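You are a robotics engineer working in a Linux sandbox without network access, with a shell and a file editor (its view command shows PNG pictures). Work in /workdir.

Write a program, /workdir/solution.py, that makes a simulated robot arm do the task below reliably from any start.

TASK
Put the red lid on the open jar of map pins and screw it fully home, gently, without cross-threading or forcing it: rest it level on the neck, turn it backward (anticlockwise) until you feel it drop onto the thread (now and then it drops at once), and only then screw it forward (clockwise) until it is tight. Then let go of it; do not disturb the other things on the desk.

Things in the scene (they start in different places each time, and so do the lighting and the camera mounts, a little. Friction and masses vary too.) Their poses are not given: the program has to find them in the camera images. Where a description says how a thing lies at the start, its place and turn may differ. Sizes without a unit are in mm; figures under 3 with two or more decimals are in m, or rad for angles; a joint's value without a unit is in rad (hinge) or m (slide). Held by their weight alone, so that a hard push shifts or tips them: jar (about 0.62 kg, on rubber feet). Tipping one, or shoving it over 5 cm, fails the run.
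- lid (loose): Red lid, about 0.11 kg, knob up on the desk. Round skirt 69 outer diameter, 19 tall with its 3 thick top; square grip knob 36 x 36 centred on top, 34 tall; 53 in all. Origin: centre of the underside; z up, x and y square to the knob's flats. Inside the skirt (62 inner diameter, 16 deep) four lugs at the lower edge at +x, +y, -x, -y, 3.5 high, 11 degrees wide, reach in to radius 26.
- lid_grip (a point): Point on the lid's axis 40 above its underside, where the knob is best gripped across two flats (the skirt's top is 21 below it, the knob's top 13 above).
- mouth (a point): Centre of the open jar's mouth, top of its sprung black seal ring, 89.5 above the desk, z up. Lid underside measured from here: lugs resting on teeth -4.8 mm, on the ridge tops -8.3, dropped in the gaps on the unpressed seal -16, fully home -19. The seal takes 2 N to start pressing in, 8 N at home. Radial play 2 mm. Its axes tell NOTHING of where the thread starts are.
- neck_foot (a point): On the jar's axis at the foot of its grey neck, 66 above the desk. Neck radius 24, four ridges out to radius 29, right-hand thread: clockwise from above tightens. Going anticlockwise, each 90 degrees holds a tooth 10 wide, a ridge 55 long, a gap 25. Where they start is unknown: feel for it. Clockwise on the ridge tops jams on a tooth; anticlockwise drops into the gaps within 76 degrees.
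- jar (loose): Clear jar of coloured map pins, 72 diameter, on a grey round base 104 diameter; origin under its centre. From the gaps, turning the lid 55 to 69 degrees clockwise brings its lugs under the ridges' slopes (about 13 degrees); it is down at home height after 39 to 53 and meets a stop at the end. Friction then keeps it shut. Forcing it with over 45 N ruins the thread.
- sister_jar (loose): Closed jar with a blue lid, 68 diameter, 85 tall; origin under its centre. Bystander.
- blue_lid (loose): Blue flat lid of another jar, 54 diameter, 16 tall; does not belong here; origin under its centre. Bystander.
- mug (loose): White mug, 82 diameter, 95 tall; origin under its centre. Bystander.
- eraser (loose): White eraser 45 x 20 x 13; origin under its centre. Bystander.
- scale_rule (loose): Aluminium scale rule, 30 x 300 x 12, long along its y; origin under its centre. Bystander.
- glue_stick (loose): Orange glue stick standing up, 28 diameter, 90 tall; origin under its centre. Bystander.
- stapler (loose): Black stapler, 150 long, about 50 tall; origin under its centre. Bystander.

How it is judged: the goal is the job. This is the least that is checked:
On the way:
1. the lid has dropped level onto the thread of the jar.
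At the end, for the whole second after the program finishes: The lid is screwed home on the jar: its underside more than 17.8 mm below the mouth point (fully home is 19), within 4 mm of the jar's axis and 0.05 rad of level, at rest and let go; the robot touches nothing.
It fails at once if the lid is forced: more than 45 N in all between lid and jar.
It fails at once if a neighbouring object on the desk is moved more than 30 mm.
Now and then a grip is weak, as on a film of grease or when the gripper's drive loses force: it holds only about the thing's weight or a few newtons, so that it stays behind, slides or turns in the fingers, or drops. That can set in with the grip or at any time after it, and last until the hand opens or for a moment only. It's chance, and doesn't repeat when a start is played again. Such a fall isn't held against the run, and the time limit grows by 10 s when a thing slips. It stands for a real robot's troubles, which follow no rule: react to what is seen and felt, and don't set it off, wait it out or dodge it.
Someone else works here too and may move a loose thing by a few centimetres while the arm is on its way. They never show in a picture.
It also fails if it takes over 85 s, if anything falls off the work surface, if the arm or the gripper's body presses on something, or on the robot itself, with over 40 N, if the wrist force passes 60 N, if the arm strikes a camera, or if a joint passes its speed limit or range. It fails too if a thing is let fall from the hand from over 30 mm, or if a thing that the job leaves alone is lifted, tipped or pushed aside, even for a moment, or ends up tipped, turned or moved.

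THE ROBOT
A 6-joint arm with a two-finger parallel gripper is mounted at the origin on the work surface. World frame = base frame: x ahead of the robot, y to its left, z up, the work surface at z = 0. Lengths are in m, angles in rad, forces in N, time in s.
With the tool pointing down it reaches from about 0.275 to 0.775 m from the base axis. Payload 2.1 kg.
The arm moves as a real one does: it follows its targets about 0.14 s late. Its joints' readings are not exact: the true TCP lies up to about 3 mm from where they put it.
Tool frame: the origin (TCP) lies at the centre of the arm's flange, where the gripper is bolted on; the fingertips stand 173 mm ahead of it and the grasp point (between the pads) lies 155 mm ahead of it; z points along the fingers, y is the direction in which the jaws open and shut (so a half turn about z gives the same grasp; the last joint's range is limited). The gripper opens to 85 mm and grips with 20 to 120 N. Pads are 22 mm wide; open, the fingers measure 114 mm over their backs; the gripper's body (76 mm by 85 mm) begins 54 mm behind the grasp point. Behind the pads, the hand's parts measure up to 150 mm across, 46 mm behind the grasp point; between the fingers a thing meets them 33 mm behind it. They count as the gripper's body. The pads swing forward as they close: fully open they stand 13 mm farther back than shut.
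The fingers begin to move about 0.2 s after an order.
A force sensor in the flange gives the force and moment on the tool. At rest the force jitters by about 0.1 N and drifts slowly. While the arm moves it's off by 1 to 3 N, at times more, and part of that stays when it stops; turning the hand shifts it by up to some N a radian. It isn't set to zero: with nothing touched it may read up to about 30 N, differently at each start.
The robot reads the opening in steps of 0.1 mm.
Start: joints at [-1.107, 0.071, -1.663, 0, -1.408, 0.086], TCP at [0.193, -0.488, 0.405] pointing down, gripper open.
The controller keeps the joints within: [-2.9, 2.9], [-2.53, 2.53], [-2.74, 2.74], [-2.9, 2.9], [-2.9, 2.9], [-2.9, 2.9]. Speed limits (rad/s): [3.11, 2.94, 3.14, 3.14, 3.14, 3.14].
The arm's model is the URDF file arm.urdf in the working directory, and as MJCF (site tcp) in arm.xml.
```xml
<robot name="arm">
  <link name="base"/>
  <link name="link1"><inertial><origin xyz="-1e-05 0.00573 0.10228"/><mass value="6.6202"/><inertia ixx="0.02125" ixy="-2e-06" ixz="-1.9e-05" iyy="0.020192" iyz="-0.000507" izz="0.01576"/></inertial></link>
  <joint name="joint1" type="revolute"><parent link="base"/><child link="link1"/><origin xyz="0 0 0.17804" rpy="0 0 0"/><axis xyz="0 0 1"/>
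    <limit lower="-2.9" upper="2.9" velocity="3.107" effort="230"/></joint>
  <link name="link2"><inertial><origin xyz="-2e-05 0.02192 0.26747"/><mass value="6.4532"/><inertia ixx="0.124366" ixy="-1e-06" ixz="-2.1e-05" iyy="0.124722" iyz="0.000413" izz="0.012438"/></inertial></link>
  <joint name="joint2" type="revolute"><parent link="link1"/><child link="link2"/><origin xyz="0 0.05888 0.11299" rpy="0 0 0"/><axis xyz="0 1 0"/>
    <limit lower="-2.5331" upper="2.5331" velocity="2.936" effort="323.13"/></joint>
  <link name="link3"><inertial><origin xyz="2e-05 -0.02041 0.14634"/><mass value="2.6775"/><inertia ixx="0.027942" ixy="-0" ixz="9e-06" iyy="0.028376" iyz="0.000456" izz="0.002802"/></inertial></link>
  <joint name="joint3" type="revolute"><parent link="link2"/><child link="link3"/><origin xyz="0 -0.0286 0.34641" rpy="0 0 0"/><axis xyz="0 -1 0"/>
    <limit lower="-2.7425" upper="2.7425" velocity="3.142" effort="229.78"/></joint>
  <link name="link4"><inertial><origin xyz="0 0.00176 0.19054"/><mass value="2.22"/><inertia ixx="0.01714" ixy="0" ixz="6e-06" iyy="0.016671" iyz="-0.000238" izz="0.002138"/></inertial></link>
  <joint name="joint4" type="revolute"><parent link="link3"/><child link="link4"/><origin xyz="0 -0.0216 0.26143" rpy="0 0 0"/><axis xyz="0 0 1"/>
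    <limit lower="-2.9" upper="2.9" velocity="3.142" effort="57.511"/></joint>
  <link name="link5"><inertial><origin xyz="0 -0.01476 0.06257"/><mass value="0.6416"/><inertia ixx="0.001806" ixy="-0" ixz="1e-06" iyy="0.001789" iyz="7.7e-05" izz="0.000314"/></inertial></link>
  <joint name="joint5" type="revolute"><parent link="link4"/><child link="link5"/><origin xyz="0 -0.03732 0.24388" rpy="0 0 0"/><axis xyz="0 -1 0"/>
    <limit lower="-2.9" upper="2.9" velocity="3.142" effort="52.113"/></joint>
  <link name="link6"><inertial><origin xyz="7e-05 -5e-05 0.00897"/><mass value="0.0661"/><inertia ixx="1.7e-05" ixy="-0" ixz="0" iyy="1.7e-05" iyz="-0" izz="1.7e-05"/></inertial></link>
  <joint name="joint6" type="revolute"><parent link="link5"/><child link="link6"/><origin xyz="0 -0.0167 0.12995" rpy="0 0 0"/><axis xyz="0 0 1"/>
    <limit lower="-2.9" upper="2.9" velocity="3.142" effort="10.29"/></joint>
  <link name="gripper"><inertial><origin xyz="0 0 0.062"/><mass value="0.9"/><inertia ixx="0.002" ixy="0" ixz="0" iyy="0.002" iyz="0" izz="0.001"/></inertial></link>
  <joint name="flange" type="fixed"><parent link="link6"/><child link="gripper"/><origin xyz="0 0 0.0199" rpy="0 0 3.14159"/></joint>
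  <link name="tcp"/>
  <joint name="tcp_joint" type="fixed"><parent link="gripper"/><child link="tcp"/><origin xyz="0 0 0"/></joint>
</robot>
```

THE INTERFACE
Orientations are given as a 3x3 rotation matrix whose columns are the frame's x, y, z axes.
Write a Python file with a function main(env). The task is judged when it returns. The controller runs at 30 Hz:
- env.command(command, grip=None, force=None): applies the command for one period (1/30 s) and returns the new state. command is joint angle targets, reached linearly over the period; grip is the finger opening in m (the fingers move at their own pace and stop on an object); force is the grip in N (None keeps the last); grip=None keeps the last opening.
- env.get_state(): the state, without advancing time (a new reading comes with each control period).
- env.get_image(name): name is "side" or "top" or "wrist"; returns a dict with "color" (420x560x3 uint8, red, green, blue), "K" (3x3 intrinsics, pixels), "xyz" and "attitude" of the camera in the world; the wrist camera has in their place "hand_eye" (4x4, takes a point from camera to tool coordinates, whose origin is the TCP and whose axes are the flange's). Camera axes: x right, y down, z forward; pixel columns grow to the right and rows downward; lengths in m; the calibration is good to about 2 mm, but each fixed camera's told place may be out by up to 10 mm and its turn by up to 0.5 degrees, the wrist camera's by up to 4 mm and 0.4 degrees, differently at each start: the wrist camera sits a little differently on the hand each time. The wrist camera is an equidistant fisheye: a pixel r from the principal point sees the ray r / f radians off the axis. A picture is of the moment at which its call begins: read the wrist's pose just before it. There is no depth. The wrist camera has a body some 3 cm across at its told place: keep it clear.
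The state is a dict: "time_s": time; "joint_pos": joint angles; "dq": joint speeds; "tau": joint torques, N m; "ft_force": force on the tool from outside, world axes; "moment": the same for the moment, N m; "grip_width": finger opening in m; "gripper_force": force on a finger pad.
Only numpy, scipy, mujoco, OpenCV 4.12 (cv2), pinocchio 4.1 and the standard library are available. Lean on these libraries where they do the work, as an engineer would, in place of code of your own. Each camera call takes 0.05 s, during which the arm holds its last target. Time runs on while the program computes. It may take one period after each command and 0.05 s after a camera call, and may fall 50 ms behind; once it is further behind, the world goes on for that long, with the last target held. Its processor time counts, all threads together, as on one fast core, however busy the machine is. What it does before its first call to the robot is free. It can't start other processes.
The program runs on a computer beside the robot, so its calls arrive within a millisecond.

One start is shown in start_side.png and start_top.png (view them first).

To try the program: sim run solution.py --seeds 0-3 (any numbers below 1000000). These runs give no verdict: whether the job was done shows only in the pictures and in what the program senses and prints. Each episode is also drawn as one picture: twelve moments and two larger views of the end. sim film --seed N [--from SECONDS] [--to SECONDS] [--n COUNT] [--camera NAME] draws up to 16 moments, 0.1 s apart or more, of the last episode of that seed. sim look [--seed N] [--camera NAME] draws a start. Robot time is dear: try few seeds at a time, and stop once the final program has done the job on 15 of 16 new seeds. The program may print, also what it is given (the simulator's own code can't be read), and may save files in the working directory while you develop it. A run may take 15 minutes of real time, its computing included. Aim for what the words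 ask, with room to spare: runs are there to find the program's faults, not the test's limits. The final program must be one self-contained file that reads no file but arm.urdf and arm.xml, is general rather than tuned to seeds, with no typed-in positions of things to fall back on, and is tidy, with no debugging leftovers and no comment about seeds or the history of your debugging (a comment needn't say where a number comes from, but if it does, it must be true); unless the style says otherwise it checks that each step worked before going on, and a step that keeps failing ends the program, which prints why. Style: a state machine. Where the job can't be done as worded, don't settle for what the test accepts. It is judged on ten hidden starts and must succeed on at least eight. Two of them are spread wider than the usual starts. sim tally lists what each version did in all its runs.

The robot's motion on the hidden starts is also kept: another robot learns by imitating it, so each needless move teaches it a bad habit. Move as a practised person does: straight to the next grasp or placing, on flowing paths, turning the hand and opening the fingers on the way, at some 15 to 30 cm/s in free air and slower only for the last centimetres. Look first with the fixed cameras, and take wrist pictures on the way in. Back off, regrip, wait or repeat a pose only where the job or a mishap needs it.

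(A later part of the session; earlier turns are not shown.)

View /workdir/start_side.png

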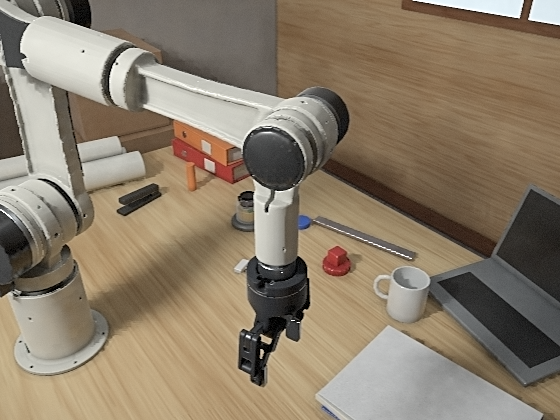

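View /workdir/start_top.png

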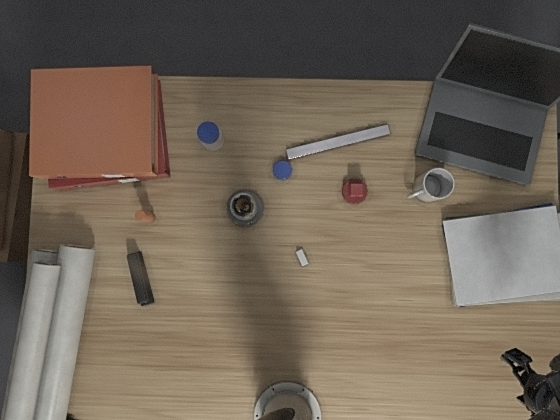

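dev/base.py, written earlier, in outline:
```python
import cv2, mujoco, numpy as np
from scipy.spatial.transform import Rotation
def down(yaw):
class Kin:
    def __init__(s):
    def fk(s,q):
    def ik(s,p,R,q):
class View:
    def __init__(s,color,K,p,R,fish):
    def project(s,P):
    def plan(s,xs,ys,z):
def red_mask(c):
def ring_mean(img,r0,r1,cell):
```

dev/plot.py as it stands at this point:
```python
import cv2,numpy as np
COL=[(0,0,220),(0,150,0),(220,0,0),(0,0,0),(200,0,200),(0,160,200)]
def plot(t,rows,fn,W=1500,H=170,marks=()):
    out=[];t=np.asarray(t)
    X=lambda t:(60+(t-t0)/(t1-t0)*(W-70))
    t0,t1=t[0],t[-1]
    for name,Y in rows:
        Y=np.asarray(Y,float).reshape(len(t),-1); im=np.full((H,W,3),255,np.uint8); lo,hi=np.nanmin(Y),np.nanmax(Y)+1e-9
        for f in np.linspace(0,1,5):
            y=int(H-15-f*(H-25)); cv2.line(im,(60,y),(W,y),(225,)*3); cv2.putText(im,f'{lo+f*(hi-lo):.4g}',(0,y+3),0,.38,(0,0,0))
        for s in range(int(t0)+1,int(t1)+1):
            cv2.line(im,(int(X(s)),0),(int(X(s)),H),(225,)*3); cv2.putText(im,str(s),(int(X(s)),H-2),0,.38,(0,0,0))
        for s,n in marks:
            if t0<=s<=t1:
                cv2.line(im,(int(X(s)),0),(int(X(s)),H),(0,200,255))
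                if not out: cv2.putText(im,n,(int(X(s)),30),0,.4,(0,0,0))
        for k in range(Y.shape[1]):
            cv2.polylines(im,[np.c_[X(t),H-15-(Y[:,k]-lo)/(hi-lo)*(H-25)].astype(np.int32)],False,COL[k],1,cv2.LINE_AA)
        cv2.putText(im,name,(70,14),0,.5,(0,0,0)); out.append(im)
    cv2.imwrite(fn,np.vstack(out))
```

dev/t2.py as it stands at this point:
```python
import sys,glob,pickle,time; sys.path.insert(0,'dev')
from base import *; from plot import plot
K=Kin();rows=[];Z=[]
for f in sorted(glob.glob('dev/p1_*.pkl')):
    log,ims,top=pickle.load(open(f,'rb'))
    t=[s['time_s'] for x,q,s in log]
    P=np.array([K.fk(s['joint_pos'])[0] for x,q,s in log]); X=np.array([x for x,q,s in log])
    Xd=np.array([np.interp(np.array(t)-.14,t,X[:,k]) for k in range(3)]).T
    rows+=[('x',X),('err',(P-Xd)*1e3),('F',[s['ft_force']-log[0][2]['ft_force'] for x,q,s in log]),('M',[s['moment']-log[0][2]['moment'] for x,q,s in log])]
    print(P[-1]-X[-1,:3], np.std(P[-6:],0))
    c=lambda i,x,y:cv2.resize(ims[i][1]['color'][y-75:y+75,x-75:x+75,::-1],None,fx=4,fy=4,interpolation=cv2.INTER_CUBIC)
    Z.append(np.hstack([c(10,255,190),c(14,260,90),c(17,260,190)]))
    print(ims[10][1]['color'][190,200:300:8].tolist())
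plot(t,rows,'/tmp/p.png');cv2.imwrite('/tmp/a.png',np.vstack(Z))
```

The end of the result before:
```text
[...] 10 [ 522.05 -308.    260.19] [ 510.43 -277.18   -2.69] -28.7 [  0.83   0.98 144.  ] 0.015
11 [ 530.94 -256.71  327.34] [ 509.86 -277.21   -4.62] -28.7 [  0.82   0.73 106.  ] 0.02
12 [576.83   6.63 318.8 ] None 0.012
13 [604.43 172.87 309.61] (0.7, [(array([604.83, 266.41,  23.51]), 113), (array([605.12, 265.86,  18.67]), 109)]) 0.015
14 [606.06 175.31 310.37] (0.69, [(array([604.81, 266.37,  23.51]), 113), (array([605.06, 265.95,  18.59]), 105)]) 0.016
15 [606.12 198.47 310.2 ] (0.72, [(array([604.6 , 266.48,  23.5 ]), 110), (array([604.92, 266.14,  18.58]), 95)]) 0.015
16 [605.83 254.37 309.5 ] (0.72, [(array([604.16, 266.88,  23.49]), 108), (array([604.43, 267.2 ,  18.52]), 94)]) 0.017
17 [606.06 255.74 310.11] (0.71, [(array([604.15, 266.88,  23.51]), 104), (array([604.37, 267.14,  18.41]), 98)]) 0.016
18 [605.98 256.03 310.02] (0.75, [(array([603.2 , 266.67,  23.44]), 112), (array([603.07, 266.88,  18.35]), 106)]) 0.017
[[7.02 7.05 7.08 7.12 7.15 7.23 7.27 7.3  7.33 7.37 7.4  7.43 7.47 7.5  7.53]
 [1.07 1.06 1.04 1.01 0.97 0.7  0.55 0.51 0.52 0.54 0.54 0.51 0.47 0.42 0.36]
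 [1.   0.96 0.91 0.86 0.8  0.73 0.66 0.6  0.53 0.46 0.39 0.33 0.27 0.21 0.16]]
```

```bash
cd /workdir; cat > solution.py <<'E'
"""Put the red lid on the jar and screw it home."""
from collections import Counter, deque

import cv2
import mujoco
import numpy as np
from scipy.ndimage import map_coordinates
from scipy.optimize import least_squares
from scipy.spatial.transform import Rotation

cv2.setNumThreads(1)

# Robot (m, rad, s, N).
PERIOD = 1 / 30
SHUTTER = 0.05
GRASP_AHEAD = 0.155
JOINT_RANGE = np.array([2.9, 2.53, 2.74, 2.9, 2.9, 2.9]) - 0.03
JOINT_SPEED = 2.4
OPENING = 0.064
GRIP_FORCE = 60.0
SPEED = 0.28
ACCEL = 0.7
TURN_SPEED = 1.2

# Lid and jar.
SKIRT_R, SKIRT_H = 0.0345, 0.019
KNOB_HALF, LID_H, GRIP_H = 0.018, 0.053, 0.040
MOUTH_Z = 0.0895
SEAL_INNER_R, SEAL_OUTER_R = 0.019, 0.024
CARRY_Z = 0.12

UP = np.array([0.0, 0.0, 1.0])
QUARTER = np.pi / 2


def wrap(angle, period=2 * np.pi):
    return (angle + period / 2) % period - period / 2


def within(angle, centre, spread):
    """The angle nearest to `angle` that lies within `spread` of `centre`."""
    off = wrap(angle - centre)
    return angle - off + np.clip(off, -spread, spread)


def bearing(vector):
    return np.arctan2(vector[1], vector[0])


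def pointing_down(yaw):
    c, s = np.cos(yaw), np.sin(yaw)
    return np.array([[c, s, 0.0], [s, -c, 0.0], [0.0, 0.0, -1.0]])


# --------------------------------------------------------------------- vision

class View:
    """A picture together with the pose and lens of its camera."""

    def __init__(self, image, eye, attitude, fisheye):
        self.color = image["color"]
        self.focal, self.centre = image["K"][0, 0], image["K"][:2, 2]
        self.eye, self.attitude, self.fisheye = eye, attitude, fisheye

    def project(self, points):
        local = (points - self.eye) @ self.attitude
        if self.fisheye:
            r = np.maximum(np.hypot(local[..., 0], local[..., 1]), 1e-9)
            scale = np.arctan2(r, local[..., 2]) / r
        else:
            scale = 1 / local[..., 2]
        return local[..., :2] * scale[..., None] * self.focal + self.centre

    def rays(self, pixels):
        """World directions of fisheye pixels."""
        off = (pixels - self.centre) / self.focal
        angle = np.linalg.norm(off, axis=1, keepdims=True)
        return np.hstack([off * np.sinc(angle / np.pi), np.cos(angle)]) @ self.attitude.T

    def plan(self, xs, ys, z):
        """The picture laid out on the level plane at height z, indexed [x, y]."""
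        grid = np.stack(np.broadcast_arrays(xs[:, None], ys[None, :], z), axis=-1)
        pixels = self.project(grid).astype(np.float32)
        return cv2.remap(self.color, pixels, None, cv2.INTER_LINEAR).astype(np.float32)


def sample(image, pixels):
    return map_coordinates(image, [pixels[..., 1], pixels[..., 0]], order=1)


def redness(color):
    """A measure that is near zero on wood and on greys, and the mask of lid-red pixels."""
    r, g, b = cv2.split(color)
    excess = r - 2 * g + b
    return excess, excess > 0.25 * r + 5


class DeskMap:
    """Rough places of the lid, the jar and everything else, from the top camera."""

    CELL = 0.004
    XS = np.arange(0.1, 0.86, CELL)
    YS = np.arange(-0.6, 0.6, CELL)

    def __init__(self, view):
        plan = cv2.GaussianBlur(view.plan(self.XS, self.YS, SKIRT_H), (3, 3), 0)
        r, g, b = cv2.split(plan)
        light = (r + g + b) / 3
        warmth = (r - b) / (light + 10)
        warmth /= np.median(warmth)
        red = redness(plan)[1]
        grey = np.clip(1.5 - 1.5 * np.abs(warmth), 0, 1)
        dark = np.clip(1 - light / np.median(light), 0, 1)
        self.lid = self._peak(self._ring(red, 0, 0.030) - 2 * self._ring(red, 0.046, 0.060), 0.5, 0.0)
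        self.mouth = self._peak(self._ring(grey, 0.036, 0.050) + self._ring(dark, 0, 0.045)
                                - self._ring(grey + dark, 0.056, 0.068), 0.6, MOUTH_Z)
        i, j = np.nonzero((np.abs(warmth - 1) > 0.6) & ~red)
        self.clutter = np.c_[self.XS[i], self.YS[j]]

    def _ring(self, image, inner, outer):
        """The mean of `image` over a ring about each cell."""
        span = np.arange(-int(outer / self.CELL), int(outer / self.CELL) + 1) * self.CELL
        r = np.hypot(span[:, None], span)
        kernel = ((r >= inner) & (r <= outer)).astype(np.float32)
        return cv2.filter2D(image.astype(np.float32), -1, kernel / kernel.sum())

    def _peak(self, score, least, z):
        i, j = np.unravel_index(score.argmax(), score.shape)
        return np.array([self.XS[i], self.YS[j], z]) if score[i, j] > least else None

    def crowding(self, place, yaw):
        """How much of the room that the hand's linkages need at `place` is taken, 0 to 1."""
        across, along = np.abs((self.clutter - place[:2]) @ pointing_down(yaw)[:2, :2]).T
        return min(np.sum((across < 0.03) & (along > 0.045) & (along < 0.105)) / 40, 1.0)


def knob_yaw(view, lid):
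    """The knob's turn, modulo a quarter, from the directions of the edges of its top."""
    span = np.linspace(-0.03, 0.03, 121)
    plan = view.plan(lid[0] + span, lid[1] + span, lid[2] + LID_H)
    gx, gy = np.gradient(cv2.GaussianBlur(np.log(plan.sum(2) + 30), (0, 0), 1.5))
    strength = np.hypot(gx, gy)
    normal = (gx + 1j * gy) / (strength + 1e-9)
    place = (span[:, None] + 1j * span) * np.conj(normal)
    on_edge = (np.abs(np.abs(place.real) - KNOB_HALF + 0.001) < 0.003) & (np.abs(place.imag) < 0.014)
    votes = np.minimum(strength[on_edge], 0.03) * normal[on_edge] ** 4
    angle = np.angle(votes.sum())
    for _ in range(3):
        angle = np.angle(votes[np.cos(np.angle(votes) - angle) > 0.7].sum())
    return angle / 4


def lid_outline(view, guess):
    """Rays along the free edge of the lid-sized red patch nearest to `guess`, or None."""
    color = cv2.GaussianBlur(view.color, (3, 3), 0).astype(np.float32)
    excess, red = redness(color)
    red = cv2.morphologyEx(red.astype(np.uint8), cv2.MORPH_OPEN, np.ones((3, 3)))
    middle = guess + SKIRT_H * UP
    area = np.pi * (view.focal * SKIRT_R / np.linalg.norm(middle - view.eye)) ** 2
    patches = [c[:, 0].astype(float) for c in cv2.findContours(red, cv2.RETR_EXTERNAL, cv2.CHAIN_APPROX_NONE)[0]
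               if 0.3 * area < cv2.contourArea(c) < 4 * area]
    if not patches:
        return None
    edge = min(patches, key=lambda c: np.linalg.norm(c.mean(0) - view.project(middle)))
    tangent = np.roll(edge, -4, axis=0) - np.roll(edge, 4, axis=0)
    outward = np.c_[-tangent[:, 1], tangent[:, 0]] / (np.linalg.norm(tangent, axis=1, keepdims=True) + 1e-9)
    edge, outward = edge[::2], outward[::2]
    steps = np.arange(-3, 4.1, 0.5)
    profile = sample(excess, edge[:, None] + outward[:, None] * steps[:, None])
    fall = np.maximum(-np.diff(profile, axis=1), 0) ** 2 + 1e-9
    edge = edge + outward * (fall @ (steps[1:] - 0.25) / fall.sum(1))[:, None]
    free = sample(color[..., 0], edge + 4 * outward) > 45      # not the black hand or the picture's border
    return view.rays(edge[free]) if free.sum() > 40 else None


def outline_error(pose, eye, rays):
    """How far outside the lid each ray passes; pose is x, y, z, yaw, pitch."""
    attitude = Rotation.from_euler("ZY", pose[3:5]).as_matrix()
    eye, rays = (eye - pose[:3]) @ attitude, rays @ attitude
    slope = rays[:, :2] / rays[:, 2:]
    foot = eye[:2] - slope * eye[2]
    nearest = np.clip(-(foot * slope).sum(1) / ((slope * slope).sum(1) + 1e-12), 0, SKIRT_H)
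    skirt = np.linalg.norm(foot + slope * nearest[:, None], axis=1) - SKIRT_R
    knob = np.abs(foot + slope * np.linspace(SKIRT_H, LID_H, 8)[:, None, None]).max(2).min(0) - KNOB_HALF
    return np.minimum(skirt, knob)


def robust_fit(error, start):
    return least_squares(error, start, loss="cauchy", f_scale=0.0005, x_scale=0.001,
                         max_nfev=15, xtol=1e-5, gtol=None)


def locate_lid(view, guess, yaw=None):
    """Place and turn of a level lid in a wrist picture, or None; a given yaw is kept."""
    rays = lid_outline(view, guess)
    if rays is None:
        return None
    place = guess
    if yaw is None:
        ray = rays.mean(0)
        place = view.eye + ray * (guess[2] + SKIRT_H - view.eye[2]) / ray[2] - SKIRT_H * UP
    for _ in range(2):
        turn = knob_yaw(view, place) if yaw is None else yaw
        fit = robust_fit(lambda p: outline_error(np.r_[p, turn, 0], view.eye, rays), place)
        place = fit.x
    agree = np.abs(fit.fun) < 0.0012
    girth = np.pi * view.focal * SKIRT_R / np.linalg.norm(place - view.eye)
    DBG('lid', place*1e3, np.degrees(turn), agree.mean(), agree.sum()/girth)
    return (place, turn) if agree.mean() > 0.65 and agree.sum() > 0.5 * girth else None


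def locate_mouth(view, guess):
    """Centre of the black seal ring near `guess` in a wrist picture, or None."""
    cell = 0.001
    span = np.arange(-80, 81) * cell
    plan = view.plan(guess[0] + span, guess[1] + span, guess[2])
    gx, gy = np.gradient(cv2.GaussianBlur(np.log(plan.max(2) + 10), (0, 0), 0.8))
    strength = np.hypot(gx, gy) + 0.04
    kx, ky = np.mgrid[-27:28, -27:28] * cell
    r = np.hypot(kx, ky) + 1e-9
    ring = np.exp(-((r - SEAL_OUTER_R) / cell) ** 2) - 0.5 * np.exp(-((r - SEAL_INNER_R) / cell) ** 2)
    ring /= np.abs(ring).sum() * r
    score = cv2.filter2D(gx / strength, -1, ring * kx) + cv2.filter2D(gy / strength, -1, ring * ky)
    i, j = np.unravel_index(score.argmax(), score.shape)
    if score[i, j] < 0.4:
        DBG('mouth none', score[i, j])
        return None
    centre = guess + [span[i], span[j], 0]

    angles = np.linspace(0, 2 * np.pi, 120, endpoint=False)
    spokes = np.c_[np.cos(angles), np.sin(angles), np.zeros_like(angles)]
    radii = SEAL_OUTER_R + np.linspace(-0.0025, 0.0025, 51)
    grey = cv2.GaussianBlur(cv2.cvtColor(view.color, cv2.COLOR_RGB2GRAY).astype(np.float32), (0, 0), 0.7)
    profile = np.log(sample(grey, view.project(centre + spokes[:, None] * radii[:, None])) + 10)
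    rise = profile[:, 8:] - profile[:, :-8]
    edge = (spokes * radii[4:-4][rise.argmax(1), None])[rise.max(1) > 0.06, :2]
    if len(edge) < 70:
        return None
    fit = robust_fit(lambda c: np.linalg.norm(edge - c[:2], axis=1) - c[2], [0, 0, SEAL_OUTER_R])
    DBG('mouth', (centre + [*fit.x[:2], 0])*1e3, fit.x[2]*1e3, score[i, j], np.sum(np.abs(fit.fun) < 0.0007))
    return centre + [*fit.x[:2], 0] if np.sum(np.abs(fit.fun) < 0.0007) >= 70 else None


# --------------------------------------------------------------------- motion

class Arm:
    """The robot with its tool pointing down; a pose is x, y, z of the TCP and the hand's yaw."""

    def __init__(self, env):
        self.env = env
        self.model = mujoco.MjModel.from_xml_path("arm.xml")
        self.data = mujoco.MjData(self.model)
        self.state = env.get_state()
        self.joints = np.array(self.state["joint_pos"])
        tcp, attitude = self._forward(self.joints)
        self.target = np.r_[tcp, bearing(attitude[:, 0])]
        self.pose = self.target.copy()

    @property
    def wrench(self):
        return np.r_[self.state["ft_force"], self.state["moment"]]

    @property
    def width(self):
        return self.state["grip_width"]

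    @property
    def time(self):
        return self.state["time_s"]

    def _forward(self, joints):
        self.data.qpos[:] = joints
        mujoco.mj_kinematics(self.model, self.data)
        tcp = self.data.site("tcp")
        return tcp.xpos.copy(), tcp.xmat.reshape(3, 3).copy()

    def _inverse(self, pose):
        joints, jacobian = self.joints.copy(), np.zeros((6, 6))
        for _ in range(10):
            tcp, attitude = self._forward(joints)
            twist = Rotation.from_matrix(pointing_down(pose[3]) @ attitude.T).as_rotvec()
            error = np.r_[pose[:3] - tcp, twist]
            if np.abs(error).max() < 1e-6:
                break
            mujoco.mj_comPos(self.model, self.data)
            mujoco.mj_jacSite(self.model, self.data, jacobian[:3], jacobian[3:], self.model.site("tcp").id)
            joints += np.linalg.solve(jacobian.T @ jacobian + 1e-5 * np.eye(6), jacobian.T @ error)
        return joints

    def step(self, pose=None, grip=None):
        """Command a pose (by default the last one) for one period."""
        if pose is not None:
            self.target = np.array(pose)
        change = self._inverse(self.target) - self.joints
        change /= max(1.0, np.abs(change).max() / (JOINT_SPEED * PERIOD))
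        self.joints = np.clip(self.joints + change, -JOINT_RANGE, JOINT_RANGE)
        self.state = self.env.command(self.joints, grip=grip, force=GRIP_FORCE)
        tcp, attitude = self._forward(self.state["joint_pos"])
        self.pose = np.r_[tcp, self.target[3] + wrap(bearing(attitude[:, 0]) - self.target[3])]

    def wrist_view(self):
        tcp, attitude = self._forward(self.env.get_state()["joint_pos"])
        image = self.env.get_image("wrist")
        mount = image["hand_eye"]
        return View(image, tcp + attitude @ mount[:3, 3], attitude @ mount[:3, :3], fisheye=True)

    def top_view(self):
        image = self.env.get_image("top")
        return View(image, image["xyz"], image["attitude"], fisheye=False)


class Glide:
    """One flowing move through rounded corners, whose goal may be corrected on the way."""

    def __init__(self, arm, corners, goal, rounding=0.07, end_speed=0.0, slow_zone=0.0):
        self.arm = arm
        self.goal = np.array(goal)
        points = self._rounded([arm.target[:3], *corners, self.goal[:3]], rounding)
        length = np.linalg.norm(np.diff(points, axis=0), axis=1) + 1e-9
        along = np.r_[0, np.cumsum(length)]
        self.left = along[-1] - along

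        # The hand turns between leaving the start and closing in on the goal.
        share = np.clip((along / along[-1] - 0.05) / 0.65, 0, 1)
        yaw = arm.target[3] + (self.goal[3] - arm.target[3]) * share ** 2 * (3 - 2 * share)
        self.poses = np.c_[points, yaw]

        heading = np.diff(points, axis=0) / length[:, None]
        bend = np.r_[0, np.linalg.norm(np.diff(heading, axis=0), axis=1) / length[1:], 0]
        speed = np.min([np.where(self.left < slow_zone, 0.6 * SPEED, SPEED),
                        np.sqrt(ACCEL / (bend + 1e-9)),
                        TURN_SPEED / (np.abs(np.gradient(yaw, along)) + 1e-9)], axis=0)
        speed[0], speed[-1] = 0.0, end_speed
        for i, gap in enumerate(length):
            speed[i + 1] = min(speed[i + 1], np.sqrt(speed[i] ** 2 + 2 * ACCEL * gap))
        for i, gap in reversed(list(enumerate(length))):
            speed[i] = min(speed[i], np.sqrt(speed[i + 1] ** 2 + ACCEL * gap))
        self.times = np.r_[0, np.cumsum(2 * length / (speed[1:] + speed[:-1]))]

        self.clock, self.pace = 0.0, 1.0
        self.shift, self.shift_rate = np.zeros(4), np.zeros(4)
        self.last_picture = arm.time

    @staticmethod
    def _rounded(knots, rounding):
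        """Evenly spaced points along the line through `knots`, its corners cut by parabolas."""
        u = np.linspace(0, 1, 120)[:, None]
        pieces = [knots[0]]
        for i in range(1, len(knots) - 1):
            ends = []
            for j in (i - 1, i + 1):
                leg = knots[j] - knots[i]
                most = 0.85 if j in (0, len(knots) - 1) else 0.5
                ends.append(knots[i] + leg * min(most, rounding / (np.linalg.norm(leg) + 1e-9)))
            pieces.append((1 - u) ** 2 * ends[0] + 2 * u * (1 - u) * knots[i] + u ** 2 * ends[1])
        points = np.vstack([*pieces, knots[-1]])
        along = np.r_[0, np.cumsum(np.linalg.norm(np.diff(points, axis=0), axis=1))]
        even = np.linspace(0, along[-1], int(along[-1] / 0.001) + 10)
        return np.column_stack([np.interp(even, along, axis) for axis in points.T])

    @property
    def remaining(self):
        return np.interp(self.clock, self.times, self.left)

    @property
    def unsettled(self):
        """The part of the goal's correction still to be made, as a distance at the lid's rim."""
        error = self.goal - self.poses[-1] - self.shift
        return np.linalg.norm(error * [1, 1, 1, SKIRT_R])

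    @property
    def done(self):
        return self.clock >= self.times[-1] and self.unsettled < 0.0004

    def step(self, grip=None, hold=False, lapse=PERIOD):
        """Move on for one period; `hold` eases the advance to a halt while corrections go on."""
        self.pace = np.clip(self.pace + (-lapse if hold else lapse) / 0.25, 0, 1)
        self.clock += self.pace * lapse
        limit = np.array([0.12, 0.12, 0.12, TURN_SPEED])
        wanted = np.clip(5.0 * (self.goal - self.poses[-1] - self.shift), -limit, limit)
        self.shift_rate += 0.4 * (wanted - self.shift_rate)
        self.shift += self.shift_rate * lapse
        pose = np.array([np.interp(self.clock, self.times, axis) for axis in self.poses.T])
        self.arm.step(pose + self.shift, grip)

    def due(self, interval):
        return self.arm.time - self.last_picture >= interval

    def picture(self, use, hold=False):
        """Hand a wrist picture to `use`; longer steps on both sides make up for the camera's pause."""
        self.step(hold=hold, lapse=PERIOD + SHUTTER / 2)
        self.last_picture = self.arm.time
        result = use(self.arm.wrist_view())
        self.step(hold=hold, lapse=PERIOD + SHUTTER / 2)
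        return result

    def stop(self):
        while self.pace > 0:
            self.step(hold=True)

    def finish(self, grip=None):
        while not self.done:
            self.step(grip)


# -------------------------------------------------------------- state machine
E
cp solution.py dev/head0.py
cat >> solution.py <<'E'

class Job:
    def __init__(self, env):
        self.arm = Arm(env)

    def survey(self):
        view = self.arm.top_view()
        self.desk = DeskMap(view)
        self.lid, self.mouth = self.desk.lid, self.desk.mouth
        self.lid_yaw = knob_yaw(view, self.lid)
        DBG('top', self.lid, np.degrees(self.lid_yaw), self.mouth)
        return self.reach

    def grasp_pose(self, near):
        yaws = near + wrap(self.lid_yaw - near, QUARTER) + QUARTER * np.arange(-1, 2)
        yaw = min(yaws, key=lambda y: abs(y - near) + 4 * self.desk.crowding(self.lid, y))
        return np.r_[self.lid[:2], GRIP_H + GRASP_AHEAD + .002, yaw]

    def reach(self):
        arm = self.arm
        yaw = within(arm.target[3], bearing(self.lid - arm.target[:3]), 1.6)
        goal = self.grasp_pose(within(yaw, bearing(self.mouth - self.lid), 1.1))
        glide = Glide(arm, [goal[:3] + 0.125 * UP], goal, rounding=0.08)
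        seen = False
        while not glide.done:
            hold = glide.remaining < 0.075 and (glide.unsettled > 0.006 or not seen)
            if 0.025 < glide.remaining < 0.3 and glide.due(0.3):
                found = glide.picture(lambda view: locate_lid(view, self.lid), hold)
                if found:
                    self.lid, self.lid_yaw = found
                    seen = True
                    glide.goal = self.grasp_pose(glide.goal[3])
            else:
                glide.step(OPENING, hold)
        return self.grasp

    def inhand(self, view):
        arm = self.arm
        R = pointing_down(arm.pose[3])
        found = locate_lid(view, arm.pose[:3] + R @ self.held, arm.pose[3])
        if found:
            self.held = (found[0] - arm.pose[:3]) @ R
            DBG('held', self.held * 1e3)

    def grasp(self):
        arm = self.arm
        for _ in range(30):
            arm.step(grip=0.0)
        self.reach_z = arm.pose[2]
        self.held = np.array([0, 0, arm.pose[2] - self.lid[2]])
        self.inhand(arm.wrist_view())
        self.mouth[2] = MOUTH_Z + self.reach_z - self.held[2]
        return self.carry

    def carry(self):
        arm = self.arm
        yaw = within(arm.target[3], bearing(self.mouth - self.lid), 1.3)
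        yaw = within(yaw, bearing(self.mouth) - 0.15, 1.2)
        def over():
            return np.r_[(self.mouth - pointing_down(yaw) @ self.held)[:2], self.reach_z + MOUTH_Z + 0.005, yaw]
        def look(view):
            self.inhand(view)
            m = locate_mouth(view, self.mouth)
            if m is not None: self.mouth = m
        goal = over(); z = self.reach_z + CARRY_Z
        glide = Glide(arm, [np.r_[arm.target[:2], z], np.r_[goal[:2], z]], goal, slow_zone=0.14)
        while not glide.done:
            if 0.03 < glide.remaining < 0.17 and glide.due(0.15):
                glide.picture(look)
                glide.goal = over()
            else:
                glide.step()
            if arm.width < 0.03: return None
        return self.rest

    def rest(self):
        arm = self.arm
        w = []
        for _ in range(12):
            arm.step(); w.append(arm.wrench)
        zero = np.mean(w[5:], 0)
        depth = lambda: arm.pose[2] - self.reach_z - MOUTH_Z
        def press(F, rate):
            w = arm.wrench - zero
            vz = -0.005 if w[2] < 1.2 else np.clip(0.00025 * (w[2] - F), -0.005, 0.005)
            lat = np.clip(np.array([-w[4], w[3]]) / .197 * 0.0008, -.004, .004)
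            arm.step(arm.target + PERIOD * np.r_[lat, vz, rate])
            return w
        while press(5, 0)[2] < 2 and depth() > -.02: pass
        for _ in range(20): press(5, 0)
        DBG('rest', depth() * 1e3)
        y0 = arm.target[3]; w = press(5, 0)
        while depth() > -0.0155 and arm.target[3] - y0 < 1.7:
            w = press(5, 0.4 if w[2] > 1.5 else 0)
        DBG('drop', depth() * 1e3, np.degrees(arm.target[3] - y0))
        for _ in range(30): press(7, 0)
        y0 = arm.target[3]; h = deque(maxlen=8)
        while y0 - arm.target[3] < 1.35:
            w = press(7, -.4); h.append(w[5])
            if h[-1] - h[0] > 0.2: break
        DBG('tight', depth() * 1e3, np.degrees(arm.pose[3] - y0))
        for _ in range(10): press(7, 0)
        self.inhand(arm.wrist_view())
        for _ in range(20): arm.step(grip=OPENING)
        lid = np.r_[arm.pose[:2], .07]
        glide = Glide(arm, [], arm.target + [0, 0, .07, 0])
        while not glide.done:
            if glide.due(.2): glide.picture(lambda v: locate_lid(v, lid, arm.pose[3]))
            else: glide.step()


def main(env):
    state = Job(env).survey
    while state:
        DBG('#', state.__name__)
        state = state()
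E
cat > dev/run.py <<'E'
import pickle,time,traceback,numpy as np
np.set_printoptions(precision=2,suppress=True,linewidth=200)
class Proxy:
    def __init__(s,env): s.env=env; s.log=[]; s.ims=[]; s.t=0; s.marks=[]; s.s=None
    def get_state(s): s.s=s.env.get_state(); return s.s
    def command(s,q,grip=None,force=None):
        s.s=s.env.command(q,grip=grip,force=force); s.t=s.s['time_s']; s.log.append((np.array(q),s.s)); return s.s
    def get_image(s,n):
        im=s.env.get_image(n); s.ims.append((n,s.s,im)); return im
G={'__name__':'sol'}
exec(compile(open('solution.py').read(),'solution.py','exec'),G)
def main(env):
    p=Proxy(env)
    def DBG(*a):
        print(f'{p.t:.2f} [{len(p.ims)-1}]',*[f'{x:.2f}' if isinstance(x,(float,np.floating)) else x for x in a])
        if a[0]=='#': p.marks.append((p.t,a[1]))
    G['DBG']=DBG
    try: G['main'](p)
    except Exception: print(traceback.format_exc())
    finally:
        fn=f'dev/logs/{time.time_ns()//1000000%100000000}.pkl'; print(fn,'end',round(p.t,1))
        pickle.dump((p.log,p.ims,p.marks),open(fn,'wb'))
E
cat > dev/show.py <<'E'
import sys,glob,pickle,os; sys.path.insert(0,'dev')
from base import *; from plot import plot
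K=Kin()
f=f'dev/logs/{sys.argv[1]}.pkl' if sys.argv[1]!='last' else max(glob.glob('dev/logs/*.pkl'),key=os.path.getmtime)
log,ims,marks=pickle.load(open(f,'rb'))
t0=float(sys.argv[2]); t1=float(sys.argv[3]) if len(sys.argv)>3 else 999
if t1<0: t1+=log[-1][1]['time_s']
log=[l for l in log if t0<=l[1]['time_s']<=t1]
t=[s['time_s'] for q,s in log]
def P(q):
    p,R=K.fk(q); return np.r_[p*1e3,np.degrees(np.arctan2(R[1,0],R[0,0]))]
C=np.array([P(q) for q,s in log]);M=np.array([P(s['joint_pos']) for q,s in log])
W=np.array([np.r_[s['ft_force'],s['moment']] for q,s in log]);W-=W[:4].mean(0)
V=np.linalg.norm(np.gradient(M[:,:3],t,axis=0),axis=1)
plot(t,[('z cmd/meas',np.c_[C[:,2],M[:,2]]),('xy',np.c_[M[:,:2]-M[0,:2],C[:,:2]-M[0,:2]]),('yaw',np.c_[C[:,3],M[:,3]]),('Fz',W[:,2]),('Fxy',W[:,:2]),('Mxy',W[:,3:5]),('Mz',W[:,5]),('width, gf',[[s['grip_width']*1e3,s['gripper_force']] for q,s in log]),('speed',V)],sys.argv[4] if len(sys.argv)>4 else '/tmp/p.png',H=135,W=1300,marks=marks)
E
mkdir -p dev/logs; sim run dev/run.py --seeds 6; python3 dev/show.py last 7 -1.2
```

View /tmp/p.png

```text
seed 6: ran (23.45 s)
  peaks (forces smoothed over 0.04 s; joint_speed as a share of its limit): {'wrist_N': 10.96, 'joint_speed': 0.31}
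  printed:
    0.00 [-1] # survey
    0.00 [0] top [ 0.58 -0.14  0.  ] -32.89 [0.52 0.24 0.09]
    0.00 [0] # reach
    2.37 [2] lid [ 585.72 -133.69   -1.55] -34.95 0.99 0.97
    2.72 [3] lid [ 584.61 -133.86   -0.5 ] -35.33 1.00 0.96
    3.07 [4] lid [ 583.85 -134.63   -2.32] -35.44 0.88 0.87
    3.55 [4] # grasp
    4.55 [5] lid [ 583.33 -136.22   -4.22] 54.56 0.62 0.63
    4.55 [5] # carry
    6.10 [6] lid [544.79  60.87 111.05] 54.65 0.50 0.56
    6.10 [6] mouth [525.13 250.57  87.18] 24.60 0.73 99
    6.28 [7] lid [539.07 101.13 112.48] 54.67 0.47 0.51
    6.28 [7] mouth [525.04 249.98  87.18] 24.56 0.72 98
    6.47 [8] lid [535.98 137.11 112.69] 54.61 0.50 0.55
    6.47 [8] mouth [524.57 249.38  87.18] 24.26 0.70 101
    6.68 [9] lid [534.04 178.4  114.62] 54.61 0.44 0.50
    6.68 [9] mouth [524.28 248.58  87.18] 24.17 0.68 112
    6.87 [10] lid [530.51 209.43 114.79] 54.59 0.51 0.54
    6.87 [10] mouth [523.93 247.91  87.18] 24.14 0.44 74
    7.32 [10] # rest
    10.48 [10] rest -4.71
    15.85 [10] drop -15.52 65.70
    20.25 [10] tight -18.87 -75.02
    20.58 [11] lid [523.07 245.79  66.99] 42.35 0.70 0.74
    20.58 [11] held [ -1.5    0.61 201.37]
    21.57 [12] lid [523.39 245.7   67.49] 42.32 0.98 1.02
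    21.82 [13] lid [522.98 246.02  67.89] 42.32 0.94 0.95
    22.07 [14] lid [522.86 246.34  67.82] 42.33 0.96 0.94
    dev/logs/14162124.pkl end 22.1
seed 6 drawn, picture: /workdir/pics/film_5_6.png
1 run
```

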